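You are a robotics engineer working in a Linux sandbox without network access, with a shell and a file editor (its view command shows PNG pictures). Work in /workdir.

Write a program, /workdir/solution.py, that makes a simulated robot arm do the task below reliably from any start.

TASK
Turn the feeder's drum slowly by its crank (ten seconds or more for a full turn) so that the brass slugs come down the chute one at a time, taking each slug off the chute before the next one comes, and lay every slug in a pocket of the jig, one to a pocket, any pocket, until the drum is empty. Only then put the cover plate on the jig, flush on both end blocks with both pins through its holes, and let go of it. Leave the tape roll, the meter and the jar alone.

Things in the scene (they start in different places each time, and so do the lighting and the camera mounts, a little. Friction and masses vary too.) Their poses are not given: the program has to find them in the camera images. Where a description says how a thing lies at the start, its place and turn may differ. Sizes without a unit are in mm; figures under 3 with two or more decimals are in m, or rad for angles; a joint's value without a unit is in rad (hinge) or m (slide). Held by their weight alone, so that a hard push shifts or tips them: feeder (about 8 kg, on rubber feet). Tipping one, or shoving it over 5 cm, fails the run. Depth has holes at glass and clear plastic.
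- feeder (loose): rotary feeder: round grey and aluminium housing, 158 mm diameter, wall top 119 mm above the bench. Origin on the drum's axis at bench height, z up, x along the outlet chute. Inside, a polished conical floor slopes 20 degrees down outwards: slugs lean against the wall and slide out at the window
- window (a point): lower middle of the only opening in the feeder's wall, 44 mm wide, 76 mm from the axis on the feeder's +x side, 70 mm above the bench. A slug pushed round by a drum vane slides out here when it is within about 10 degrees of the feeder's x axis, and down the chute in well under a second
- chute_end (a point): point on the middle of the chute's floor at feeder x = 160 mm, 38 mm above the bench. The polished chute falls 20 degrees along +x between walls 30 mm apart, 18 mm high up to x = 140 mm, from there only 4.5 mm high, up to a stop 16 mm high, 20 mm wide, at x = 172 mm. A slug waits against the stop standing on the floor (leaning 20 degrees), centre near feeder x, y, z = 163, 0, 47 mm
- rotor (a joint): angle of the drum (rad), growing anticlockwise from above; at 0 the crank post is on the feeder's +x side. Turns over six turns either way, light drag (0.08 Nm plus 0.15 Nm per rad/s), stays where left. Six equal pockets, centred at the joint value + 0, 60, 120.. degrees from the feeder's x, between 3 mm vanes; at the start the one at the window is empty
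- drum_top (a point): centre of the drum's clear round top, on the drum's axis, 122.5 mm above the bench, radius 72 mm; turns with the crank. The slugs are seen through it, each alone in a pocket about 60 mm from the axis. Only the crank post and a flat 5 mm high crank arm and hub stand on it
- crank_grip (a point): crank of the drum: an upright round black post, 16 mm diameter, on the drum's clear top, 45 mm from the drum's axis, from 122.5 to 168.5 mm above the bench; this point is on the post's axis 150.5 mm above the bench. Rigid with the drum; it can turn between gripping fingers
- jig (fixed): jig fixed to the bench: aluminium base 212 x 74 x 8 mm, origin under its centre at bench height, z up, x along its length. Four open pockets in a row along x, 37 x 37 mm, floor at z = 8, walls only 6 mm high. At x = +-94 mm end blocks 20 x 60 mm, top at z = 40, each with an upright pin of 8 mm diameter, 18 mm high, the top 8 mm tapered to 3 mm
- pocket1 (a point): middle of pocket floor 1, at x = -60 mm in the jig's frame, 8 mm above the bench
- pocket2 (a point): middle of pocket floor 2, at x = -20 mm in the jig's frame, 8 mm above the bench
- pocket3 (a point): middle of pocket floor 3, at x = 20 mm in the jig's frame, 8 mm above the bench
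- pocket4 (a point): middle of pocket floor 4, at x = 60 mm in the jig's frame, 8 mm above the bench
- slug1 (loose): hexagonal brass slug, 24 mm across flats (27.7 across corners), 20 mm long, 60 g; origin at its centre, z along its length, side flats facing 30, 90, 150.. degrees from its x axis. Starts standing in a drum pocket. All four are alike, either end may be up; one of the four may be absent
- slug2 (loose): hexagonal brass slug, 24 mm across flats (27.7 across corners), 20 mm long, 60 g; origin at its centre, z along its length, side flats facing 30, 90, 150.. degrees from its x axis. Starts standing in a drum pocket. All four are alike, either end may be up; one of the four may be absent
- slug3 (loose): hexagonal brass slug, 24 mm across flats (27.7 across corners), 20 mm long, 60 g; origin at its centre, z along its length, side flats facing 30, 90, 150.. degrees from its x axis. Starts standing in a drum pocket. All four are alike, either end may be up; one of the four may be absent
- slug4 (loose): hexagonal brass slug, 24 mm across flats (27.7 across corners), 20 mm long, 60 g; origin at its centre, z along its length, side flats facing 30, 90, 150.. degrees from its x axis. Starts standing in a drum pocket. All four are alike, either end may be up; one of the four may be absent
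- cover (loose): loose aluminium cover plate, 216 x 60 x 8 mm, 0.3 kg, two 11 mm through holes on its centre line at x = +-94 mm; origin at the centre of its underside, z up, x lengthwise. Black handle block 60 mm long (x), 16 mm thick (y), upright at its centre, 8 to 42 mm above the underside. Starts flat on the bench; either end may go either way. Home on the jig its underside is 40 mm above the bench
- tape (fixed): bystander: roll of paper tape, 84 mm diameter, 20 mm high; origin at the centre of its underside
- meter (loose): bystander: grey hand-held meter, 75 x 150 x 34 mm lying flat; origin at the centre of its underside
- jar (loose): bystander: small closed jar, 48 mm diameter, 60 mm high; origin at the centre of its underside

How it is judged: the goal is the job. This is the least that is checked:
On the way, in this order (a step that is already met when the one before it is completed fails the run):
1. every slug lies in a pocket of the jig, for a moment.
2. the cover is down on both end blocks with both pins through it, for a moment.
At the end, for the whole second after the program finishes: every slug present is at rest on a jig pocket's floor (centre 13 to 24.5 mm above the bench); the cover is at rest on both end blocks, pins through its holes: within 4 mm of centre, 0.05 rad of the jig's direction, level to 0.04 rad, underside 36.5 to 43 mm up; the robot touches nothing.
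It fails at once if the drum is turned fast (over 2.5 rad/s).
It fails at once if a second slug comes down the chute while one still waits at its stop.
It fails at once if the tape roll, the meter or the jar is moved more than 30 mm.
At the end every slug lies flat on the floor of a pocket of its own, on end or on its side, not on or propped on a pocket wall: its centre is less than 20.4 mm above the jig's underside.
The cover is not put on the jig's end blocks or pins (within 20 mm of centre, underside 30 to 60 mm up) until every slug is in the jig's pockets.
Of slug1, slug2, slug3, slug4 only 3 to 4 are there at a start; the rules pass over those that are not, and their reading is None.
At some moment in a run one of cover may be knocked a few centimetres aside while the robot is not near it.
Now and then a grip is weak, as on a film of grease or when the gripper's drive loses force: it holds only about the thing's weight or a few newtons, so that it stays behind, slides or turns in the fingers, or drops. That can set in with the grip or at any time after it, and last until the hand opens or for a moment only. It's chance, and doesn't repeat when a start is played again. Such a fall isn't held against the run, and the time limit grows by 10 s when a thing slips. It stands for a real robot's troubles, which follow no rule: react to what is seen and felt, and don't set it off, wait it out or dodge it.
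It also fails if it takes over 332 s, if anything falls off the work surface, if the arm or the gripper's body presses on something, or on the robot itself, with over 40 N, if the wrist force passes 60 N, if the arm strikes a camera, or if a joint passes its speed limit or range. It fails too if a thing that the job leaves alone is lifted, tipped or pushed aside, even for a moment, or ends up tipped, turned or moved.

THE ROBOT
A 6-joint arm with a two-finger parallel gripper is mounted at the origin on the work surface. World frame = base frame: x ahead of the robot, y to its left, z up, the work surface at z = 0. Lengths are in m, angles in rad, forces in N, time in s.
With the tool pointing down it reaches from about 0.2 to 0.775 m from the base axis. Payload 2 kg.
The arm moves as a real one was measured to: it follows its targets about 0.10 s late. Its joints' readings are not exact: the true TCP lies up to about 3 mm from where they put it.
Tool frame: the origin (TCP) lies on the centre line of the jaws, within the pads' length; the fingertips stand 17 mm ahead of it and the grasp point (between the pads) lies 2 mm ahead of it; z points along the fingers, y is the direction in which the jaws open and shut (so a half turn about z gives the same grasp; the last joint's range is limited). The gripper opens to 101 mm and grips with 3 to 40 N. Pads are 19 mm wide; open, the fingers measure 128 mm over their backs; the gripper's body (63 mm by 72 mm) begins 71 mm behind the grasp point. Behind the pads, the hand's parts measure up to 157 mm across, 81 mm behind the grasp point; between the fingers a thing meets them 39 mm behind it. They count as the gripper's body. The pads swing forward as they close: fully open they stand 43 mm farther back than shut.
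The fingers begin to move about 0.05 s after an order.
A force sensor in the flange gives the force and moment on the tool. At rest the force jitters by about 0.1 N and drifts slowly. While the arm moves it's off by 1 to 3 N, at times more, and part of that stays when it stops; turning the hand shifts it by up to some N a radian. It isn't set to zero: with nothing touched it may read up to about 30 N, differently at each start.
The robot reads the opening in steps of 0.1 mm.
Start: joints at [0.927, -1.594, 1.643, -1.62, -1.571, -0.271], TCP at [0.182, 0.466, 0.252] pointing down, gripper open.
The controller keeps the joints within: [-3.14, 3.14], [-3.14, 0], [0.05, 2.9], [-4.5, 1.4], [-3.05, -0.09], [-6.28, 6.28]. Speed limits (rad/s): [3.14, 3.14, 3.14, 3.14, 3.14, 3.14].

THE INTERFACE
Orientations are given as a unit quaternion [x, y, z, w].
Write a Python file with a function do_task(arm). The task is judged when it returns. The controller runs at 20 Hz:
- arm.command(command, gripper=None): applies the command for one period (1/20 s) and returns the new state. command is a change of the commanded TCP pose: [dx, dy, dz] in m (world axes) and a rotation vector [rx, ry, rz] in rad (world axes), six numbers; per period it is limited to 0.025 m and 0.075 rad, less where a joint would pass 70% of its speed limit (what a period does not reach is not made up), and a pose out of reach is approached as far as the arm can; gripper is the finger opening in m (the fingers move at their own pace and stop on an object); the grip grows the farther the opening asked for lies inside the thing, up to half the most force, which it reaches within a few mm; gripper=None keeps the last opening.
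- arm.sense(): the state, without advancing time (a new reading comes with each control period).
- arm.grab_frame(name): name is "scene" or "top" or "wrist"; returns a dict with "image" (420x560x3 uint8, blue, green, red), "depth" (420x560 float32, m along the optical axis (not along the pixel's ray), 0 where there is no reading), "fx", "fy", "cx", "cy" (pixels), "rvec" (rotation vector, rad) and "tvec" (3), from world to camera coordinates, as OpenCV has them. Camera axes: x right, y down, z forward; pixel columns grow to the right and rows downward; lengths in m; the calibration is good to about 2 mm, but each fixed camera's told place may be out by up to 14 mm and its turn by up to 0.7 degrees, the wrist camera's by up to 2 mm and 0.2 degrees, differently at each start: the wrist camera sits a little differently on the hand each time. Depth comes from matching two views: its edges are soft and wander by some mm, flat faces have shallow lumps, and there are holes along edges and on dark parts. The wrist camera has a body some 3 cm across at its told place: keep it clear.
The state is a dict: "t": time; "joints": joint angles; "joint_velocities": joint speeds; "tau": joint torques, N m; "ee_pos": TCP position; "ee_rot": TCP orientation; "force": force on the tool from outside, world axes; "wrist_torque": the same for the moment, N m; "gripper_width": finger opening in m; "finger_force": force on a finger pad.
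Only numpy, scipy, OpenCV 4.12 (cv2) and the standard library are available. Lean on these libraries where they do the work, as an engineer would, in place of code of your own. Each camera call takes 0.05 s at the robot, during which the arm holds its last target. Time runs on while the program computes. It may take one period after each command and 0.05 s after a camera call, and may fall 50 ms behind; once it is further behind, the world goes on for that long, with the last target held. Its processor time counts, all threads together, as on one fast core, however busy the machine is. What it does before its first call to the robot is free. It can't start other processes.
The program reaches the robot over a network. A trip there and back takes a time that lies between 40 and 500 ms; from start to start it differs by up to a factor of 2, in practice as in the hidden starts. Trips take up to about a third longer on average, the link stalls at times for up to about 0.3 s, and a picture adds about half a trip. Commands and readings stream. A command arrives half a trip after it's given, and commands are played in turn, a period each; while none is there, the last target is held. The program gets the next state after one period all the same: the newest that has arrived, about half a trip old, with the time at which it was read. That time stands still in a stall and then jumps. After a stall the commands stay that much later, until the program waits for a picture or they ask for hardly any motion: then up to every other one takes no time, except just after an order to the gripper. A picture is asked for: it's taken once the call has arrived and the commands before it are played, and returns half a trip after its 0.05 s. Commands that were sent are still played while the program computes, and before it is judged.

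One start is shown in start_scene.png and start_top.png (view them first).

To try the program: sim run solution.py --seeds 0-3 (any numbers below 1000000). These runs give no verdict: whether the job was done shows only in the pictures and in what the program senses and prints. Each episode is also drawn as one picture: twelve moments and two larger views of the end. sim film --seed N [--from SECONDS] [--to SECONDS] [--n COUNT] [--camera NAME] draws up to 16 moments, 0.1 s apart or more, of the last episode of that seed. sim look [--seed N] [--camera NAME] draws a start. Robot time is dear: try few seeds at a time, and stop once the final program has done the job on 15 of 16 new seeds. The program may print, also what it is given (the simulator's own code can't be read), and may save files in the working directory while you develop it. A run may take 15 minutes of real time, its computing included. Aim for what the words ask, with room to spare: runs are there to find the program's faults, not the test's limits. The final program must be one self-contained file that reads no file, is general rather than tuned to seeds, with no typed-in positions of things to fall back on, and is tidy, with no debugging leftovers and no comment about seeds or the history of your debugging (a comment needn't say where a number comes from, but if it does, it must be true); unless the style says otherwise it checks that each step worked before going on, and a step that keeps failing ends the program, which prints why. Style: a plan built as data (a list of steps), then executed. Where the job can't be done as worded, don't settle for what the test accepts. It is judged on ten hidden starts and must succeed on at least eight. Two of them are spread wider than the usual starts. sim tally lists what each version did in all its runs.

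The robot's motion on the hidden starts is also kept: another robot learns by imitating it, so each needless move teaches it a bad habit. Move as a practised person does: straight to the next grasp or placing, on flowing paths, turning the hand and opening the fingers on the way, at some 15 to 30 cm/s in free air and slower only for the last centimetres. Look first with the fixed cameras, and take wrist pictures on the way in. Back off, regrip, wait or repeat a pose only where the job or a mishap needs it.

View /workdir/start_scene.png

View /workdir/start_top.png

```bash
cd /workdir; ls -la; sim --help; sim run --help; sim look --help; sim film --help; nproc; python3 -c "import matplotlib; print(matplotlib.__version__)"
```

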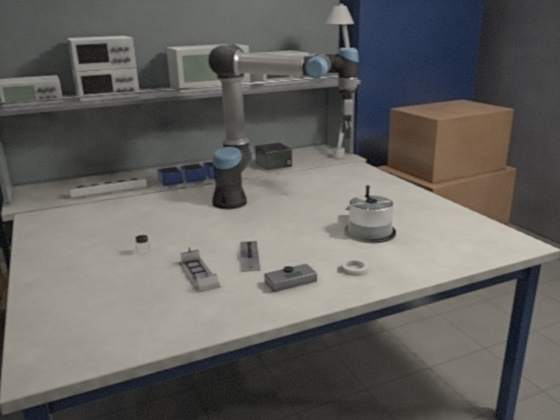

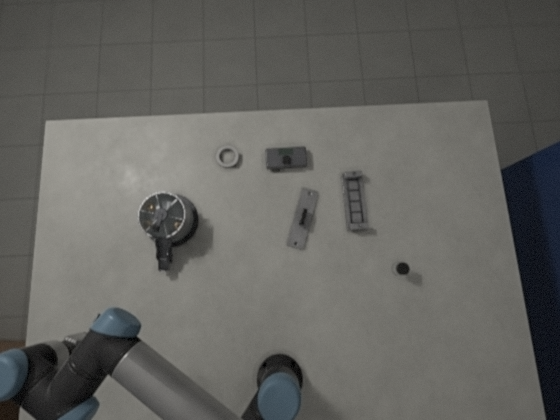

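```text
total 572
drwxr-xr-x  3 agent agent   4096 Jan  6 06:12 .
drwxr-xr-x 23 root  root    4096 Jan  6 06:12 ..
drwxr-xr-x  2 agent agent   4096 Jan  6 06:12 pics
-rw-r--r--  1 agent agent 291246 Jan  1  1970 start_scene.png
-rw-r--r--  1 agent agent 274891 Jan  1  1970 start_top.png
usage: sim [-h] {run,look,film,tally} ...

positional arguments:
  {run,look,film,tally}

options:
  -h, --help            show this help message and exit
usage: sim run [-h] [--seeds SEEDS] [--film] program

positional arguments:
  program

options:
  -h, --help     show this help message and exit
  --seeds SEEDS
  --film
usage: sim look [-h] [--seed SEED] [--camera CAMERA]

options:
  -h, --help       show this help message and exit
  --seed SEED
  --camera CAMERA
usage: sim film [-h] [--seed SEED] [--from START] [--to STOP] [--n N]
                [--camera CAMERA]

options:
  -h, --help       show this help message and exit
  --seed SEED
  --from START
  --to STOP
  --n N
  --camera CAMERA
4
Traceback (most recent call last):
  File "<string>", line 1, in <module>
    import matplotlib; print(matplotlib.__version__)
    ^^^^^^^^^^^^^^^^^
ModuleNotFoundError: No module named 'matplotlib'
```

```bash
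cd /workdir; mkdir -p d; cat > cap.py <<'E'
import numpy as np, pickle, time, os
def do_task(arm):
    s=arm.sense(); print(s)
    out={'s':s}
    for n in ['top','scene','wrist']:
        out[n]=arm.grab_frame(n); print(n, arm.sense()['t'], {k:v for k,v in out[n].items() if k not in('image','depth')})
    out['top2']=arm.grab_frame('top')
    import hashlib
    h=hashlib.md5(out['top']['tvec'].tobytes() if hasattr(out['top']['tvec'],'tobytes') else str(out['top']['tvec']).encode()).hexdigest()[:6]
    print('ID',h)
    pickle.dump(out,open('/workdir/d/c_%s.pkl'%h,'wb'))
E
time sim run cap.py --seeds 0-1; ls d pics
```

```text
seed 0: ran (1.94 s)
  peaks (forces smoothed over 0.04 s; joint_speed as a share of its limit): {'wrist_N': 0.03, 'joint_speed': 0.0}
  printed:
    {'t': 0.0, 'joints': array([ 0.926688, -1.5939  ,  1.643412, -1.6203  , -1.5708  , -0.27132 ]), 'joint_velocities': array([ 0.00071029, -0.00025844, -0.00144325, -0.00020922, -0.00081018,
            0.00027137]), 'tau': array([ 1.49186428e-02, -2.13891116e+01, -2.25034539e+01, -2.41032328e+00,
           -1.21681964e-03,  7.30377334e-03]), 'ee_pos': array([0.18210299, 0.46564785, 0.25198797]), 'ee_rot': array([ 8.25897589e-01,  5.63820159e-01, -3.35075167e-06,  3.07887162e-06]), 'force': array([  8.92190528,  16.73840196, -28.01070004]), 'wrist_torque': array([ 0.40701977, -0.52176418, -0.1812218 ]), 'finger_force': 0.0, 'gripper_width': 0.10073900000000001}
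    top 0.1167 {'fx': 351.8358497494971, 'fy': 351.8358497494971, 'cx': 276.50328953755314, 'cy': 205.0696503633924, 'rvec': array([ 2.07736581, -2.14332481,  0.22340692]), 'tvec': array([0.00411941, 0.56625098, 1.13761036])}
    scene 0.2667 {'fx': 522.8543175093371, 'fy': 522.8543175093371, 'cx': 282.87677525170756, 'cy': 216.51178332930138, 'rvec': array([ 1.71060293,  1.10868421, -0.73135425]), 'tvec': array([-0.230173  , -0.07417485,  2.24916114])}
    wrist 0.4417 {'fx': 302.53385667931684, 'fy': 302.53385667931684, 'cx': 279.86312520370797, 'cy': 207.8263438056066, 'rvec': array([-2.70647651,  0.51157472,  0.10122364]), 'tvec': array([0.00146709, 0.3855841 , 0.60045471])}
    ID 0f6693
seed 1: ran (1.77 s)
  peaks (forces smoothed over 0.04 s; joint_speed as a share of its limit): {'wrist_N': 0.03, 'joint_speed': 0.0}
  printed:
    {'t': 0.0, 'joints': array([ 0.9267  , -1.5939  ,  1.6434  , -1.6203  , -1.5708  , -0.271296]), 'joint_velocities': array([ 7.00135195e-05,  1.92916214e-04, -1.30669305e-03,  1.37589366e-04,
            9.71510276e-04,  1.07925870e-03]), 'tau': array([ 1.88755807e-02, -2.14130392e+01, -2.24944228e+01, -2.40761345e+00,
            1.89468549e-02,  1.69971888e-02]), 'ee_pos': array([0.18209982, 0.46565326, 0.25199387]), 'ee_rot': array([8.25900972e-01, 5.63815204e-01, 2.33001072e-06, 1.14772292e-06]), 'force': array([  2.37949061, -16.24917493,  -7.23081539]), 'wrist_torque': array([-0.16969853,  0.06866715, -0.19660117]), 'finger_force': 0.0, 'gripper_width': 0.10073900000000001}
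    top 0.0917 {'fx': 351.8358497494971, 'fy': 351.8358497494971, 'cx': 276.50328953755314, 'cy': 205.0696503633924, 'rvec': array([ 2.05741869, -2.14386053,  0.21988054]), 'tvec': array([0.03434213, 0.55143817, 1.15297175])}
    scene 0.225 {'fx': 522.8543175093371, 'fy': 522.8543175093371, 'cx': 282.87677525170756, 'cy': 216.51178332930138, 'rvec': array([ 1.70117513,  1.09608573, -0.72696616]), 'tvec': array([-0.2370837 , -0.09390019,  2.24326056])}
    wrist 0.3417 {'fx': 302.53385667931684, 'fy': 302.53385667931684, 'cx': 279.86312520370797, 'cy': 207.8263438056066, 'rvec': array([-2.70647667,  0.51157475,  0.10122356]), 'tvec': array([0.00146913, 0.38558438, 0.60045491])}
    ID 865baf
2 run
d:
c_0f6693.pkl
c_865baf.pkl

pics:

real	0m6.962s
user	0m0.023s
sys	0m0.004s
```

```bash
cd /workdir; mv d/c_0f6693.pkl d/s0.pkl; mv d/c_865baf.pkl d/s1.pkl; sim run cap.py --seeds 2-13 > log.txt; awk '/^seed/{s=$2; sub(":","",s)} /ID/{print "mv d/c_"$2".pkl d/s"s".pkl"}' log.txt | sh; ls d pics
cat > v.py <<'E'
import pickle,cv2,numpy as np
from scipy.spatial.transform import Rotation as R
L=[pickle.load(open(f'd/s{i}.pkl','rb')) for i in range(12)]
cv2.imwrite('a.png',np.vstack([np.hstack([L[r*3+c]['top']['image'] for c in range(3)]) for r in range(4)]))
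d=L[0]
for n in ['top','scene','wrist']:
    f=d[n];Rm=cv2.Rodrigues(f['rvec'])[0];print(n,-Rm.T@f['tvec'],Rm.T)
Rt=R.from_quat(d['s']['ee_rot']).as_matrix()
print(Rt.T@(-Rm.T@f['tvec']-d['s']['ee_pos']),Rt.T@Rm.T)
cv2.imwrite('b.png',np.hstack([L[0]['wrist']['image'],L[1]['wrist']['image']]))
E
python3 v.py
```

View /workdir/a.png

View /workdir/b.png

```text
d:
s0.pkl
s1.pkl
s10.pkl
s11.pkl
s12.pkl
s13.pkl
s2.pkl
s3.pkl
s4.pkl
s5.pkl
s6.pkl
s7.pkl
s8.pkl
s9.pkl

pics:
top [ 0.31595101 -0.00916044  1.23081498] [[-0.0309473  -0.9774455   0.20890803]
 [-0.99951698  0.0308579  -0.00368795]
 [-0.00284169 -0.20892125 -0.97792834]]
scene [ 2.01090277 -0.66622147  0.79349   ] [[ 0.41310278  0.35128033 -0.84020725]
 [ 0.91065133 -0.15147779  0.38440686]
 [ 0.00776183 -0.92393539 -0.3824698 ]]
wrist [0.21231422 0.54598309 0.40749019] [[ 9.31029300e-01 -3.37336881e-01 -1.39241774e-01]
 [-3.64944328e-01 -8.60301361e-01 -3.55945509e-01]
 [ 2.83660323e-04  3.82211194e-01 -9.24074955e-01]]
[ 0.08581939 -0.00112281 -0.15550299] [[-7.84697740e-04 -9.24078065e-01 -3.82202975e-01]
 [ 9.99999652e-01 -8.33035724e-04 -3.90039539e-05]
 [-2.82346033e-04 -3.82202872e-01  9.24078397e-01]]
```

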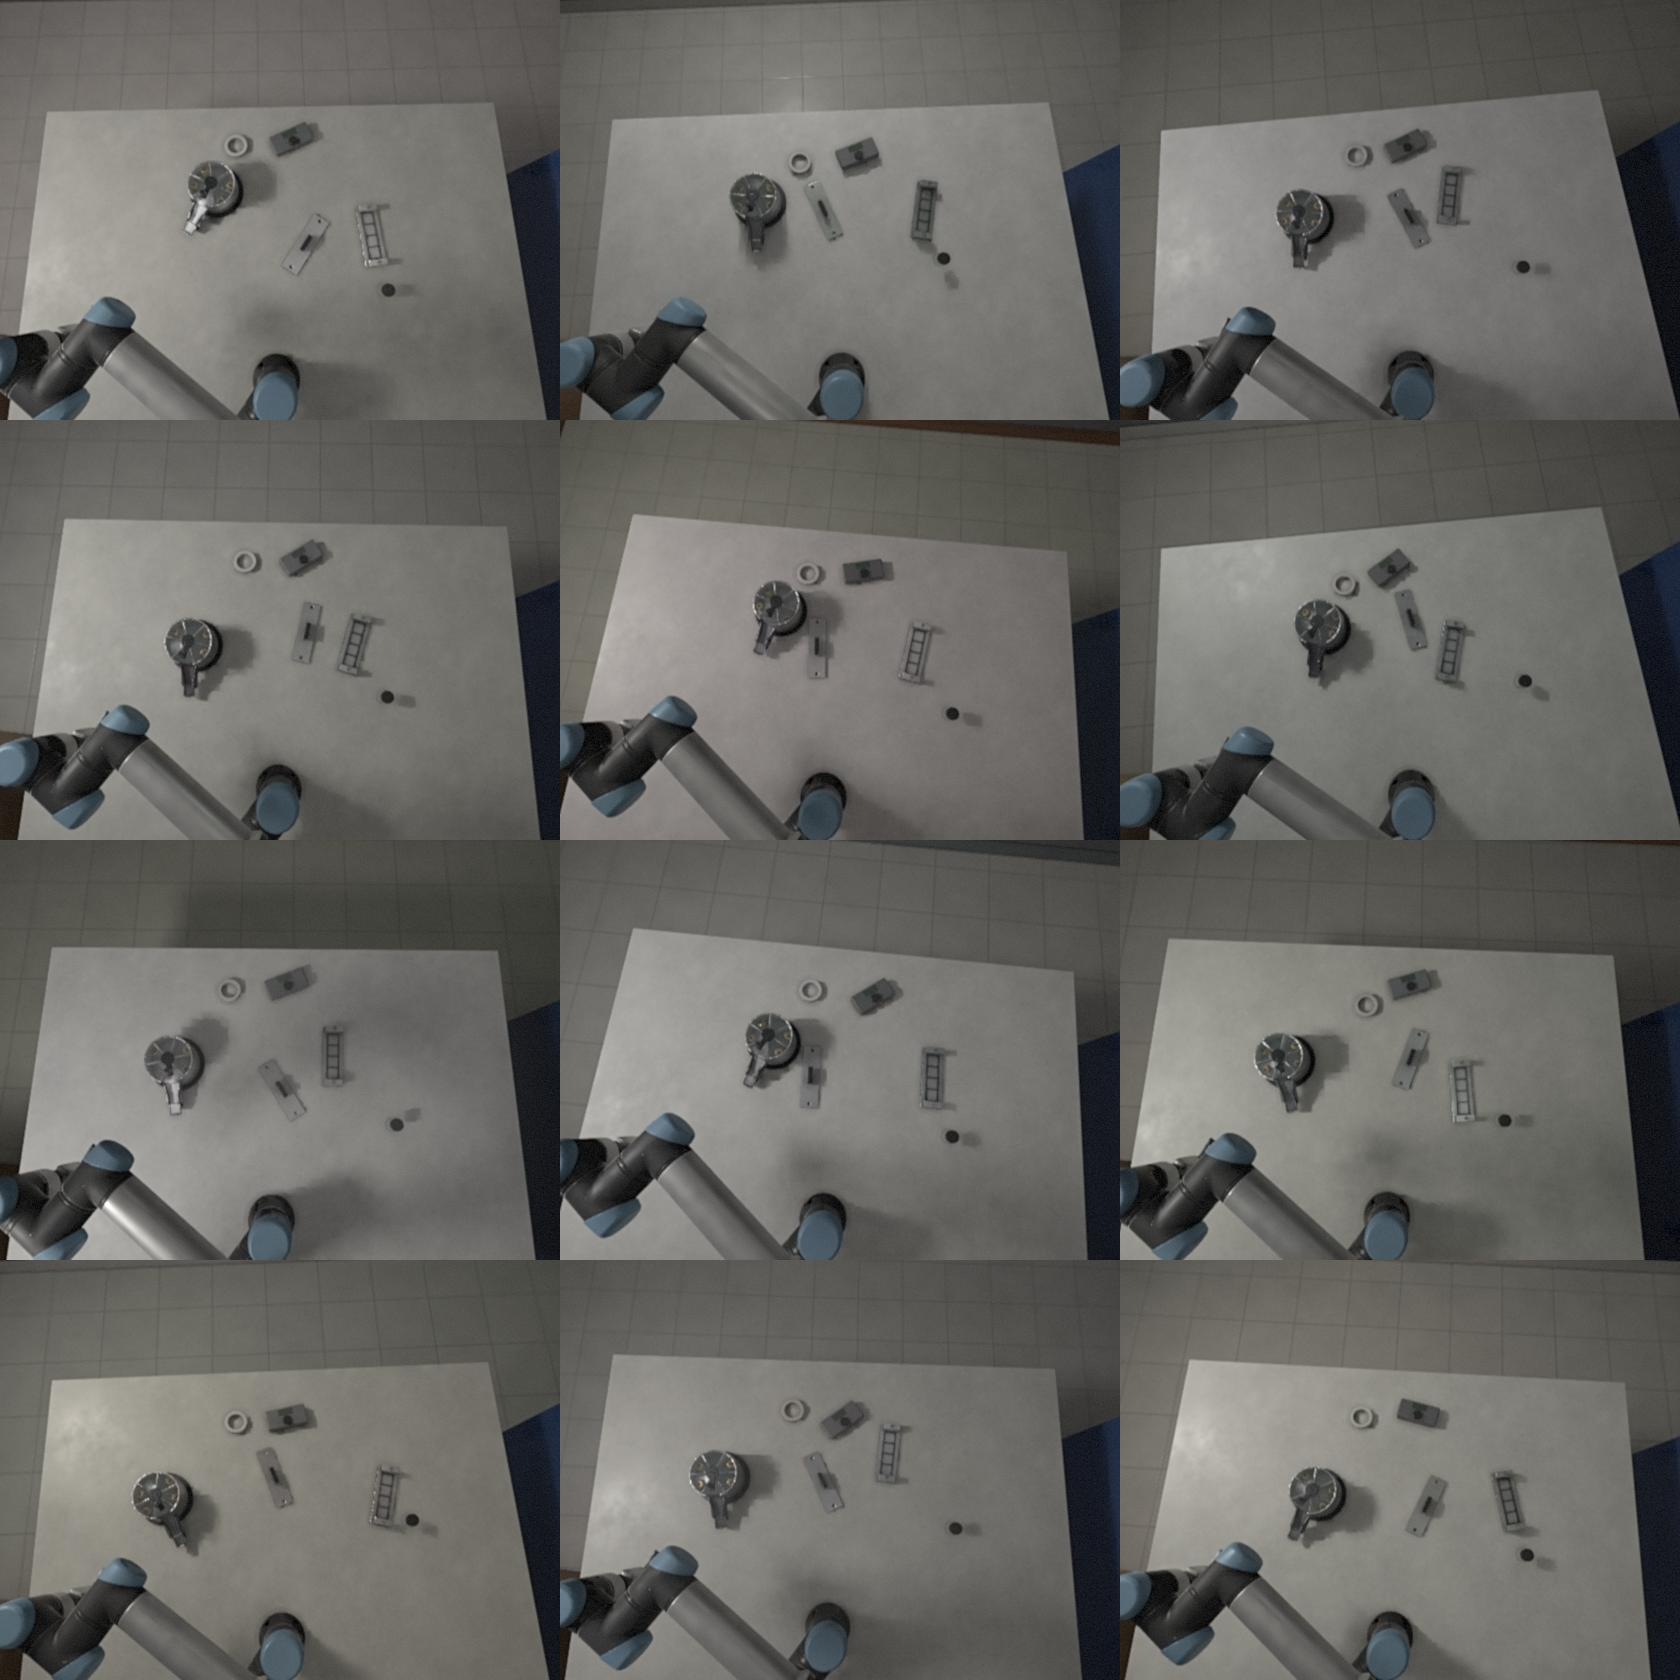

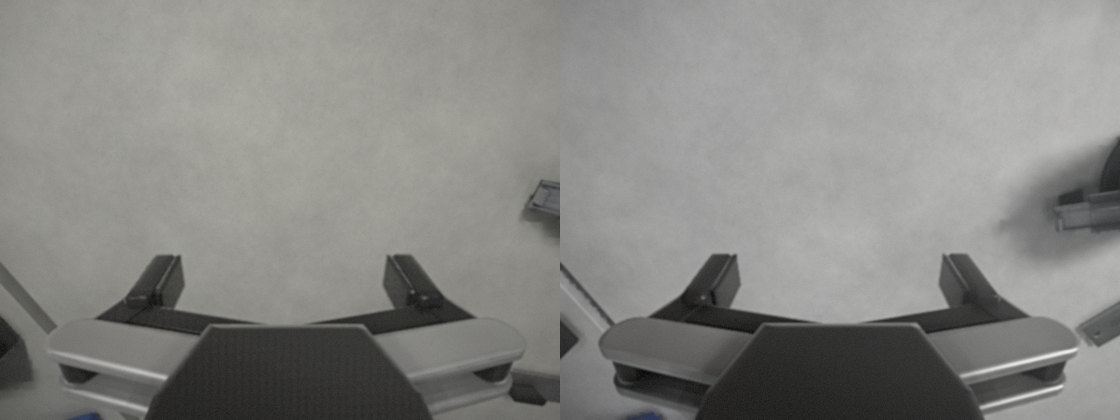

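```bash
cd /workdir; cat > u.py <<'E'
import pickle,cv2,numpy as np
from scipy.spatial.transform import Rotation as R
def cloud(f):
    Rm=cv2.Rodrigues(f['rvec'])[0];v,u=np.mgrid[:420,:560];z=f['depth']
    P=np.dstack([(u-f['cx'])/f['fx']*z,(v-f['cy'])/f['fy']*z,z])
    return (P-f['tvec'])@Rm
def hv(f,lo=-.02,hi=.18):
    z=cloud(f)[...,2];im=cv2.applyColorMap(np.clip((z-lo)/(hi-lo)*255,0,255).astype(np.uint8),cv2.COLORMAP_TURBO);im[f['depth']==0]=0;return im
def ld(p): return pickle.load(open(p,'rb'))
E
cat > v.py <<'E'
from u import *
rows=[]
for i in [0,4,7]:
    f=ld(f'd/s{i}.pkl')['top']
    rows.append(np.hstack([cv2.resize(x[110:320,140:420],None,fx=3,fy=3,interpolation=cv2.INTER_CUBIC) for x in (f['image'],hv(f,-.02,.13))]))
cv2.imwrite('a.png',np.vstack(rows))
E
python3 v.py
```

View /workdir/a.png

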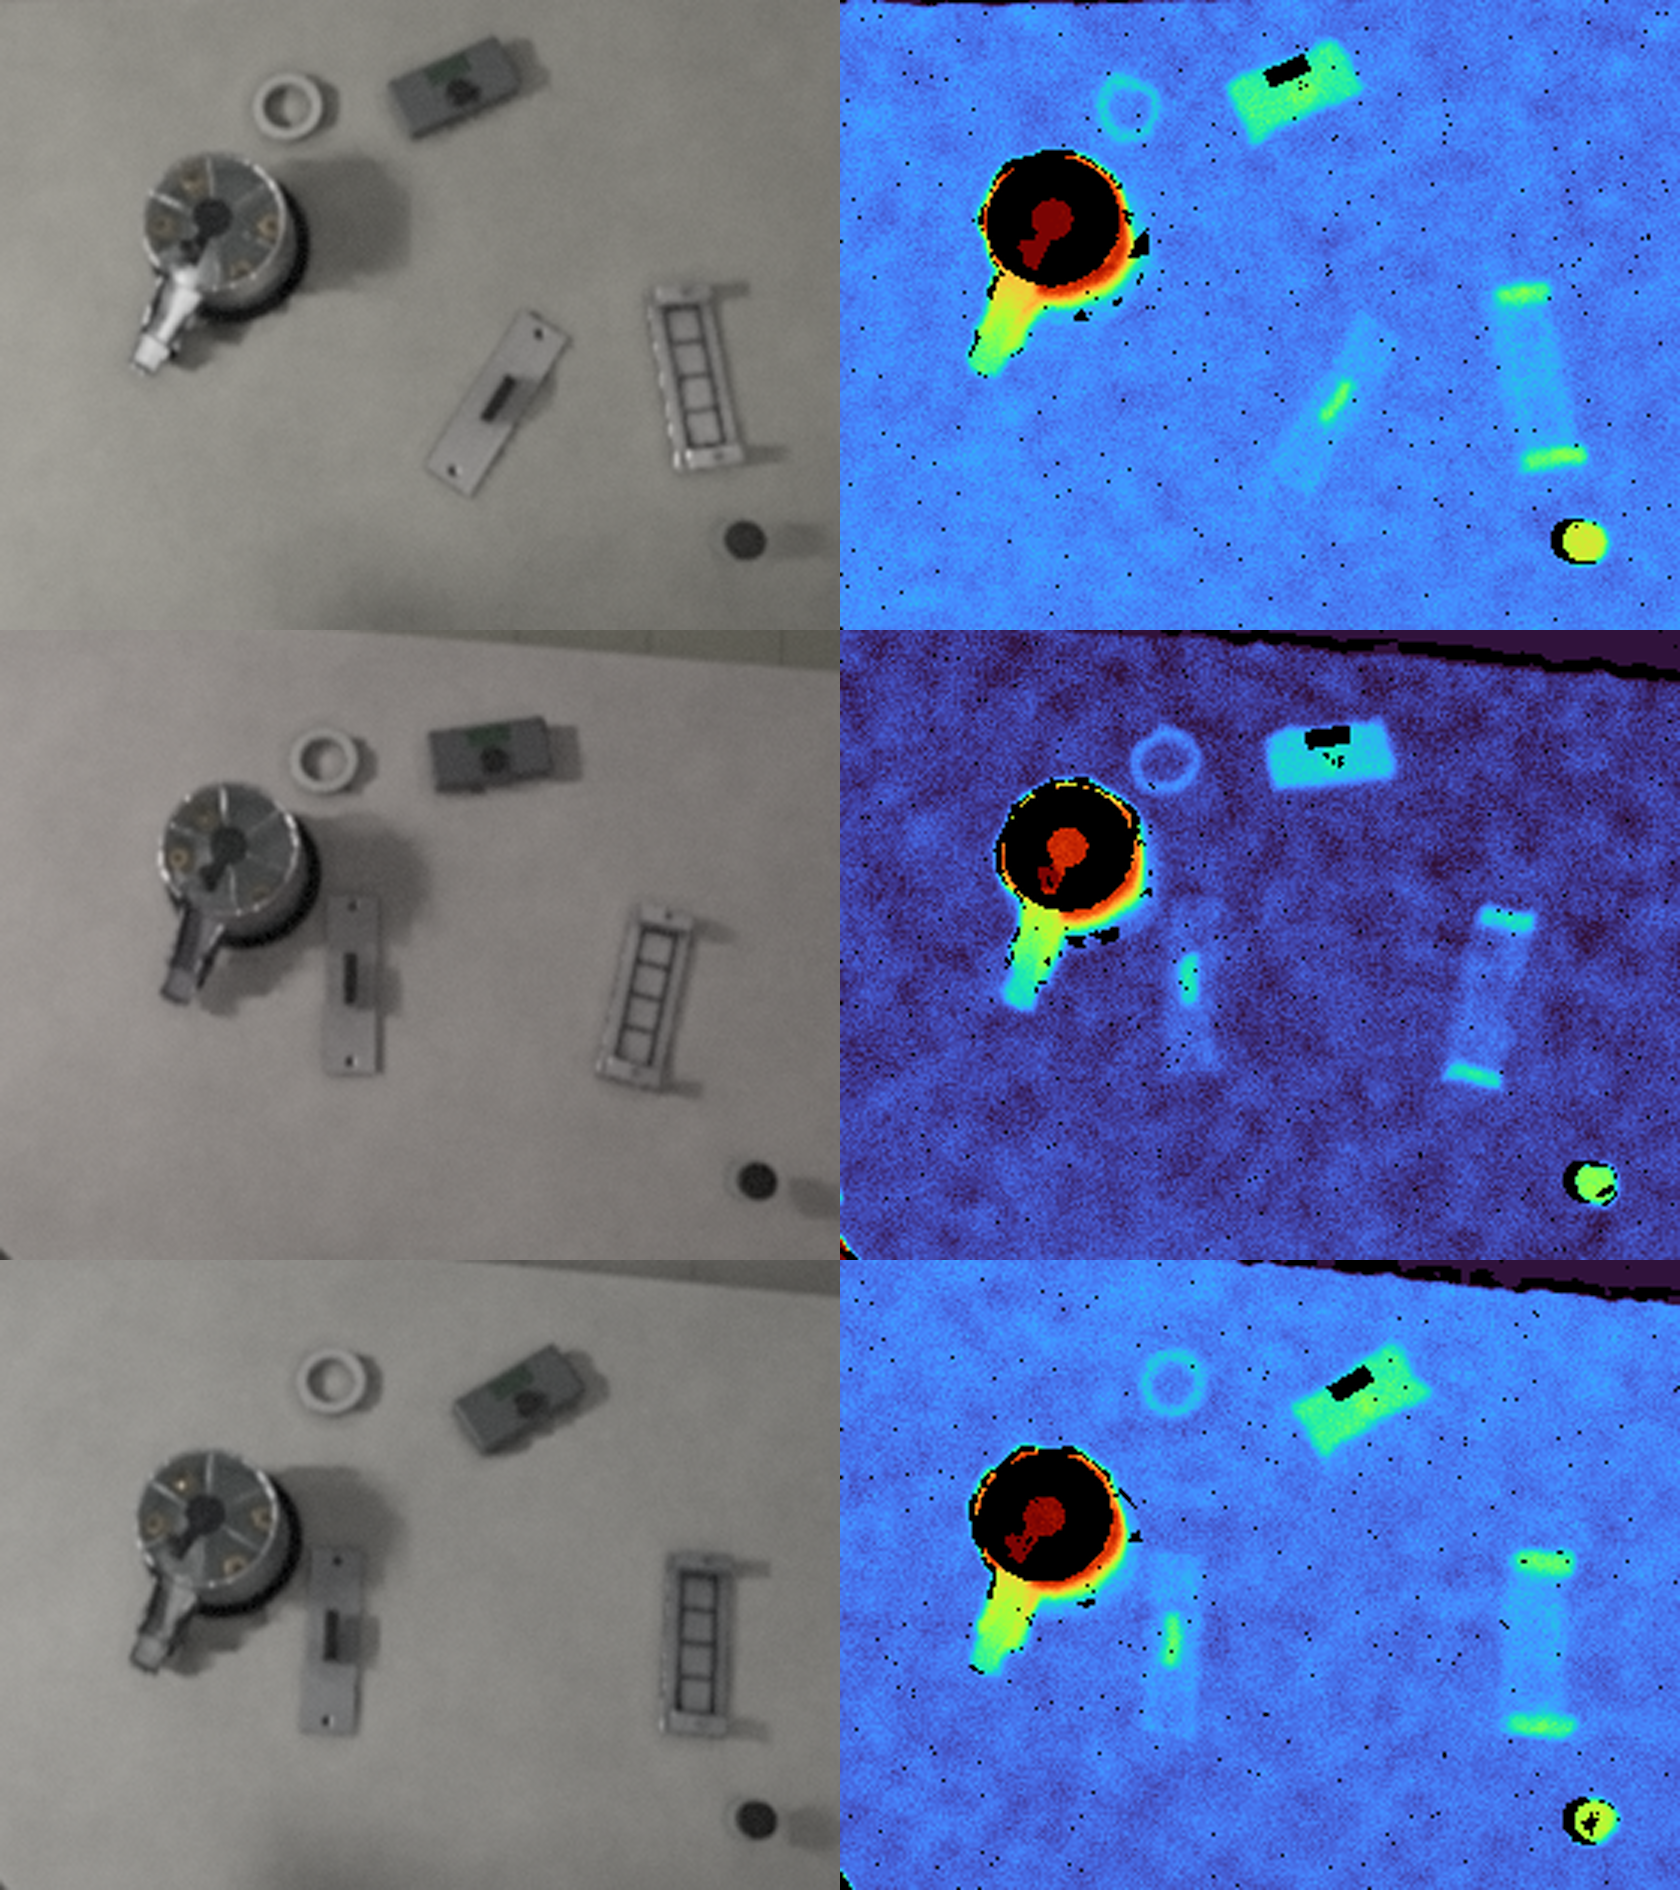

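```bash
cd /workdir; mkdir -p src; cat > src/10_head.py <<'E'
"""Empty a rotary feeder into a jig, slug by slug, then put the cover on the jig."""
import cv2
import numpy as np
from scipy import ndimage
from scipy.optimize import least_squares
from scipy.spatial.transform import Rotation

PERIOD = 0.05
UP = np.array([0.0, 0.0, 1.0])
LID_Z, LID_RADIUS = 0.1225, 0.072
PIN_X = 0.094
JIG_BOXES = [(0, 0.106, 0.037, 0.009), (-PIN_X, 0.010, 0.030, 0.040), (PIN_X, 0.010, 0.030, 0.040)]
COVER_BOXES = [(0, 0.108, 0.030, 0.008), (0, 0.030, 0.008, 0.042)]

class StepFailed(Exception):
    pass

def wrap(angle, period=2 * np.pi):
    return (angle + period / 2) % period - period / 2

def rot_z(angle):
    c, s = np.cos(angle), np.sin(angle)
    return np.array([[c, -s, 0], [s, c, 0], [0, 0, 1]])

def to_world(pose, points):
    """Points of a thing that stands on the bench at pose (x, y, z, yaw), in the world."""
    return np.asarray(points, float) @ rot_z(pose[3]).T + pose[:3]

def to_local(pose, points):
    return (np.asarray(points, float) - pose[:3]) @ rot_z(pose[3])

def hand(yaw, lean=0.0):
    """Tool pointing down with its x (the camera's side) along yaw, the fingers leaning that way."""
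    return Rotation.from_euler("ZYX", [yaw, -lean, np.pi])

class View:
    def __init__(self, frame):
        self.image, self.depth = frame["image"], frame["depth"]
        self.focal = np.array([frame["fx"], frame["fy"]])
        self.centre = np.array([frame["cx"], frame["cy"]])
        self.rot = cv2.Rodrigues(np.asarray(frame["rvec"], float))[0]
        self.eye = -self.rot.T @ np.asarray(frame["tvec"], float)

    def project(self, points):
        p = (np.asarray(points) - self.eye) @ self.rot.T
        return p[..., :2] / p[..., 2:] * self.focal + self.centre

    def rays(self, pixels):
        xy = (np.asarray(pixels) - self.centre) / self.focal
        return xy @ self.rot[:2] + self.rot[2]

    def on_plane(self, pixels, z):
        rays = self.rays(pixels)
        return self.eye + rays * (z - self.eye[2]) / rays[..., 2:]

    def points(self, mask=True):
        rows, cols = np.nonzero((self.depth > 0) & mask)
        return self.eye + self.rays(np.c_[cols, rows]) * self.depth[rows, cols, None]

    def level(self):
        """Correct the camera's told height and tilt so that the bench comes out at z = 0."""
        p = self.points()[::11]
        p = p[(np.abs(p[:, 2]) < 0.05) & (np.hypot(p[:, 0], p[:, 1]) < 0.9)]
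        a = np.c_[p[:, :2] - self.eye[:2], np.ones(len(p))]
        plane = np.array([0, 0, np.median(p[:, 2])])
        for band in (0.02, 0.008, 0.005):
            near = np.abs(a @ plane - p[:, 2]) < band
            plane = np.linalg.lstsq(a[near], p[near, 2], rcond=None)[0]
        self.rot = self.rot @ Rotation.from_rotvec([-plane[1], plane[0], 0]).as_matrix().T
        self.eye = self.eye - plane[2] * UP
        return self

class HeightMap:
    CELL = 0.004
    ORIGIN = np.array([0.0, -0.8])
    SHAPE = (225, 400)

    def __init__(self, view):
        p = view.points()
        p = p[(p[:, 2] > -0.03) & (p[:, 2] < 0.2)]
        cells = np.round((p[:, :2] - self.ORIGIN) / self.CELL).astype(int)
        inside = np.all((cells >= 0) & (cells < self.SHAPE), axis=1)
        index = np.ravel_multi_index(cells[inside].T, self.SHAPE)
        size = np.prod(self.SHAPE)
        count = np.bincount(index, minlength=size).reshape(self.SHAPE)
        total = np.bincount(index, p[inside, 2], size).reshape(self.SHAPE)
        gap, nearest = ndimage.distance_transform_edt(count == 0, return_indices=True)
        self.z = np.where(gap < 1.5, (total / np.maximum(count, 1))[tuple(nearest)], 0).astype(np.float32)

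    def at(self, points):
        cells = (points[..., :2] - self.ORIGIN) / self.CELL
        return ndimage.map_coordinates(self.z, np.moveaxis(cells, -1, 0), order=1)

    def match(self, boxes):
        """Pose of the thing made of these boxes, and the share of its shape that is borne out."""
        half = 30
        grid = np.mgrid[-half:half + 1, -half:half + 1].transpose(1, 2, 0) * self.CELL
        z = np.minimum(self.z, 0.04)
        best = (np.inf, None)
        for yaw in np.radians(np.arange(-90, 90, 4)):
            x, y = np.moveaxis(grid @ rot_z(yaw)[:2, :2], -1, 0)
            shape = np.zeros(x.shape, np.float32)
            for middle, half_x, half_y, top in boxes:
                shape[(np.abs(x - middle) <= half_x) & (np.abs(y) <= half_y)] = top
            shape = cv2.GaussianBlur(shape, (0, 0), 1.0)
            window = ((np.abs(x) < boxes[0][1] + 0.008) & (np.abs(y) < boxes[0][2] + 0.008)).astype(np.float32)
            cost = cv2.matchTemplate(z, shape, cv2.TM_SQDIFF, mask=window) / np.sum(shape ** 2)
            cell = np.unravel_index(np.argmin(cost), cost.shape)
            if cost[cell] < best[0]:
                best = (cost[cell], np.r_[self.ORIGIN + (np.array(cell) + half) * self.CELL, 0, yaw])
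        return best[1], 1 - best[0]

def spot_feeder(view, heights):
    """Rough feeder pose: the clear lid is a round hole in the depth, the chute sticks out from it."""
    holes = cv2.morphologyEx((view.depth == 0).astype(np.uint8), cv2.MORPH_OPEN, np.ones((3, 3), np.uint8))
    yaws = np.radians(np.arange(0, 360, 1.0))
    chute = np.array([[x, y, 0] for x in np.arange(0.11, 0.171, 0.005) for y in np.arange(-0.02, 0.021, 0.005)])
    best = (0.02, None)
    for outline in cv2.findContours(holes, cv2.RETR_EXTERNAL, cv2.CHAIN_APPROX_NONE)[0]:
        flat = view.on_plane(outline[:, 0], LID_Z)[:, :2].astype(np.float32)
        centre, radius = cv2.minEnclosingCircle(flat)
        if abs(radius - LID_RADIUS) > 0.02 or cv2.contourArea(cv2.convexHull(flat)) < 2 * radius ** 2:
            continue
        score = heights.at(np.array([to_world(np.r_[centre, 0, yaw], chute) for yaw in yaws]))
        score = np.mean(0.05 - np.abs(score - (0.1 - 0.364 * chute[:, 0])), axis=1)
        score = ndimage.gaussian_filter1d(score, 2, mode="wrap")
        if score.max() > best[0]:
            best = (score.max(), np.r_[centre, 0, yaws[np.argmax(score)]])
    return best[1]
E
cat > v.py <<'E'
from u import *
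import time
exec(open('src/10_head.py').read())
np.set_printoptions(precision=3,suppress=True)
for i in range(14):
    t=time.process_time()
    v=View(ld(f'd/s{i}.pkl')['top']).level();h=HeightMap(v)
    print(i,spot_feeder(v,h),h.match(JIG_BOXES),h.match(COVER_BOXES),round(time.process_time()-t,2))
E
OMP_NUM_THREADS=1 python3 v.py
```

```text
0 [0.64  0.2   0.    2.548] (array([ 0.464, -0.34 ,  0.   ,  0.105]), np.float32(0.91651255)) (array([ 0.44 , -0.108,  0.   , -0.593]), np.float32(0.9182876)) 3.33
1 [0.59  0.281 0.    3.124] (array([ 0.536, -0.316,  0.   , -0.175]), np.float32(0.88237476)) (array([0.556, 0.048, 0.   , 0.384]), np.float32(0.91204906)) 2.96
2 [0.569 0.311 0.    2.915] (array([ 0.596, -0.208,  0.   , -0.244]), np.float32(0.87970454)) (array([ 0.528, -0.048,  0.   ,  0.384]), np.float32(0.906495)) 2.93
3 [0.475 0.306 0.    3.072] (array([ 0.492, -0.256,  0.   , -0.314]), np.float32(0.87765545)) (array([ 0.532, -0.088,  0.   , -0.175]), np.float32(0.907221)) 2.91
4 [0.616 0.216 0.    2.793] (array([ 0.5  , -0.28 ,  0.   , -0.175]), np.float32(0.8920075)) (array([0.488, 0.076, 0.   , 0.035]), np.float32(0.89292735)) 2.93
5 [0.578 0.249 0.    2.88 ] (array([ 0.452, -0.188,  0.   , -0.314]), np.float32(0.9111775)) (array([ 0.584, -0.064,  0.   ,  0.175]), np.float32(0.89033455)) 3.09
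6 [0.501 0.348 0.    3.194] (array([ 0.532, -0.204,  0.   , -0.035]), np.float32(0.88605845)) (array([ 0.412, -0.024,  0.   ,  0.593]), np.float32(0.9071393)) 2.99
7 [0.547 0.24  0.    2.775] (array([ 0.48 , -0.332,  0.   ,  0.035]), np.float32(0.8433282)) (array([0.436, 0.092, 0.   , 0.105]), np.float32(0.9047369)) 2.95
8 [0.513 0.358 0.    3.299] (array([ 0.416, -0.26 ,  0.   ,  0.035]), np.float32(0.8817941)) (array([ 0.528, -0.076,  0.   , -0.384]), np.float32(0.88976854)) 3.4
9 [0.486 0.399 0.    3.508] (array([ 0.46 , -0.376,  0.   , -0.244]), np.float32(0.8863383)) (array([0.548, 0.012, 0.   , 0.314]), np.float32(0.8964912)) 2.92
10 [0.495 0.382 0.    3.194] (array([ 0.6  , -0.212,  0.   , -0.105]), np.float32(0.88165355)) (array([0.488, 0.024, 0.   , 0.524]), np.float32(0.8827518)) 2.92
11 [0.443 0.282 0.    2.67 ] (array([ 0.464, -0.392,  0.   ,  0.244]), np.float32(0.89318633)) (array([ 0.428, -0.1  ,  0.   , -0.384]), np.float32(0.87885517)) 2.92
12 [0.491 0.41  0.    3.019] (array([ 0.62 , -0.172,  0.   , -0.035]), np.float32(0.8805472)) (array([ 0.432, -0.048,  0.   ,  0.314]), np.float32(0.9062035)) 3.0
13 [0.492 0.372 0.    3.072] (array([ 0.52 , -0.404,  0.   ,  0.314]), np.float32(0.8981018)) (array([ 0.556, -0.12 ,  0.   ,  0.175]), np.float32(0.87764823)) 2.99
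```

```bash
cd /workdir; python3 - <<'E'
s=open('src/10_head.py').read()
a=s.index('    def match(');b=s.index('def spot_feeder')
s=s[:a]+'''    def blocks(self):
        """Centre and direction of everything about the size of an end block or the handle."""
        labels, _ = ndimage.label(self.z > 0.022)
        for cells in ndimage.value_indices(labels, ignore_value=0).values():
            if 15 < len(cells[0]) < 200:
                xy = self.ORIGIN + np.transpose(cells) * self.CELL
                axis = np.linalg.eigh(np.cov(xy.T))[1][:, 1]
                yield xy.mean(axis=0), heading(axis)

    def best_fit(self, boxes, poses):
        """The pose at which the heights bear out these boxes best, or None if they do at none."""
        grid = np.mgrid[-0.116:0.117:0.004, -0.044:0.045:0.004, 0:1].reshape(3, -1).T
        for middle, half_x, half_y, top in boxes:
            grid[(np.abs(grid[:, 0] - middle) < half_x) & (np.abs(grid[:, 1]) < half_y), 2] = top
        misfit = [np.sum((np.minimum(self.at(to_world(pose, grid)), 0.04) - grid[:, 2]) ** 2) for pose in poses]
        print(np.sort(misfit)[:3]/np.sum(grid[:, 2] ** 2))
        if misfit and min(misfit) < 0.6 * np.sum(grid[:, 2] ** 2):
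            return poses[np.argmin(misfit)]
        return None

    def jig(self):
        pairs = [(a, b) for (a, _), (b, _) in combinations(self.blocks(), 2)
                 if abs(np.linalg.norm(a - b) - 2 * PIN_X) < 0.02]
        return self.best_fit(JIG_BOXES, [np.r_[(a + b) / 2, 0, heading(a - b)] for a, b in pairs])

    def cover(self):
        return self.best_fit(COVER_BOXES, [np.r_[centre, 0, yaw + turn] for centre, yaw in self.blocks()
                                           for turn in np.linspace(-0.3, 0.3, 21)])

'''+s[b:]
s=s.replace('import cv2\n','from itertools import combinations\n\nimport cv2\n').replace('def rot_z','def heading(vector):\n    return np.arctan2(vector[1], vector[0])\n\ndef rot_z')
open('src/10_head.py','w').write(s)
E
OMP_NUM_THREADS=1 python3 v.py
cat > src/30_motion.py <<'E'
def rounded(corners, radius=0.05):
    """Closely spaced points on a path through the corners, the inner ones cut by smooth curves."""
    points = [corners[0]]
    u = np.linspace(0, 1, 25)[:, None]
    for before, corner, after in zip(corners, corners[1:], corners[2:]):
        a, b = (corner + (p - corner) * min(0.5, radius / max(np.linalg.norm(p - corner), 1e-6)) for p in (before, after))
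        points.extend((1 - u) ** 2 * a + 2 * u * (1 - u) * corner + u ** 2 * b)
    points = np.array(points + [corners[-1]])
    along = np.r_[0, np.cumsum(np.linalg.norm(np.diff(points, axis=0), axis=1) + 1e-9)]
    s = np.linspace(0, along[-1], 300)
    return s, np.column_stack([np.interp(s, along, axis) for axis in points.T])

class Robot:
    def __init__(self, arm):
        self.arm = arm
        self.state = arm.sense()
        self.pos = np.array(self.state["ee_pos"])
        self.rot = Rotation.from_quat(self.state["ee_rot"])

    def step(self, pos, rot, opening=None):
        self.state = self.arm.command(np.r_[pos - self.pos, (rot * self.rot.inv()).as_rotvec()], gripper=opening)
        self.pos, self.rot = pos, rot

    def hold(self, seconds, opening=None):
        for _ in range(round(seconds / PERIOD)):
            self.step(self.pos, self.rot, opening)

    def move(self, corners, rot=None, opening=None, speed=0.27):
        s, points = rounded([self.pos] + [np.asarray(c, float) for c in corners])
        start = self.rot
        turn = ((start if rot is None else rot) * start.inv()).as_rotvec()
        T=max(s[-1]/speed*1.5,np.linalg.norm(turn)*1.5,0.5)
        for u in np.linspace(0,1,int(T/PERIOD)+1)[1:]:
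            u=u*u*(3-2*u)
            self.step(np.array([np.interp(u*s[-1],s,a) for a in points.T]),Rotation.from_rotvec(turn*u)*start,opening)
E
cat > t1.py <<'E'
import pickle,hashlib
def do_task(arm):
    r=Robot(arm); f=arm.grab_frame('top'); out={'top':f}
    v=View(f).level();h=HeightMap(v);F=spot_feeder(v,h);J=h.jig();C=h.cover()
    J[3]=wrap(J[3],np.pi);C[3]=wrap(C[3],np.pi)
    def shot(n):
        r.hold(0.15); out[n]=arm.grab_frame('wrist'); out[n]['s']=arm.sense(); print(n,r.pos-arm.sense()['ee_pos'],arm.sense()['t'],arm.sense()['gripper_width'])
    r.move([to_world(F,[0.075,0,0.22])],hand(F[3]-np.pi/2));shot('f1')
    r.move([to_world(F,[0.045,0,0.21])],hand(F[3]-np.pi));shot('f2')
    r.move([to_world(F,[0.19,0,0.21]),to_world(F,[0.19,0,0.12])],hand(F[3]-np.pi,np.radians(20)),0.05);shot('f3')
    r.move([r.pos+[0,0,.05],to_world(C,[0,0,0.11])],hand(C[3]),0.05);shot('c')
    r.move([to_world(J,[0,0,0.11])],hand(J[3]),0.024);shot('j')
    h=hashlib.md5(f['tvec'].tobytes()).hexdigest()[:6]
    print('ID',h)
    pickle.dump(out,open('/workdir/d/c_%s.pkl'%h,'wb'))
E
python3 -c "
exec(open('src/10_head.py').read());print(hand(0,.35).as_matrix())"
```

```text
[[ 9.39372713e-01 -4.19928702e-17  3.42897807e-01]
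 [-3.08148791e-33 -1.00000000e+00 -1.22464680e-16]
 [ 3.42897807e-01  1.15039979e-16 -9.39372713e-01]]
Traceback (most recent call last):
  File "/workdir/v.py", line 8, in <module>
    print(i,spot_feeder(v,h),h.match(JIG_BOXES),h.match(COVER_BOXES),round(time.process_time()-t,2))
                             ^^^^^^^
AttributeError: 'HeightMap' object has no attribute 'match'
```

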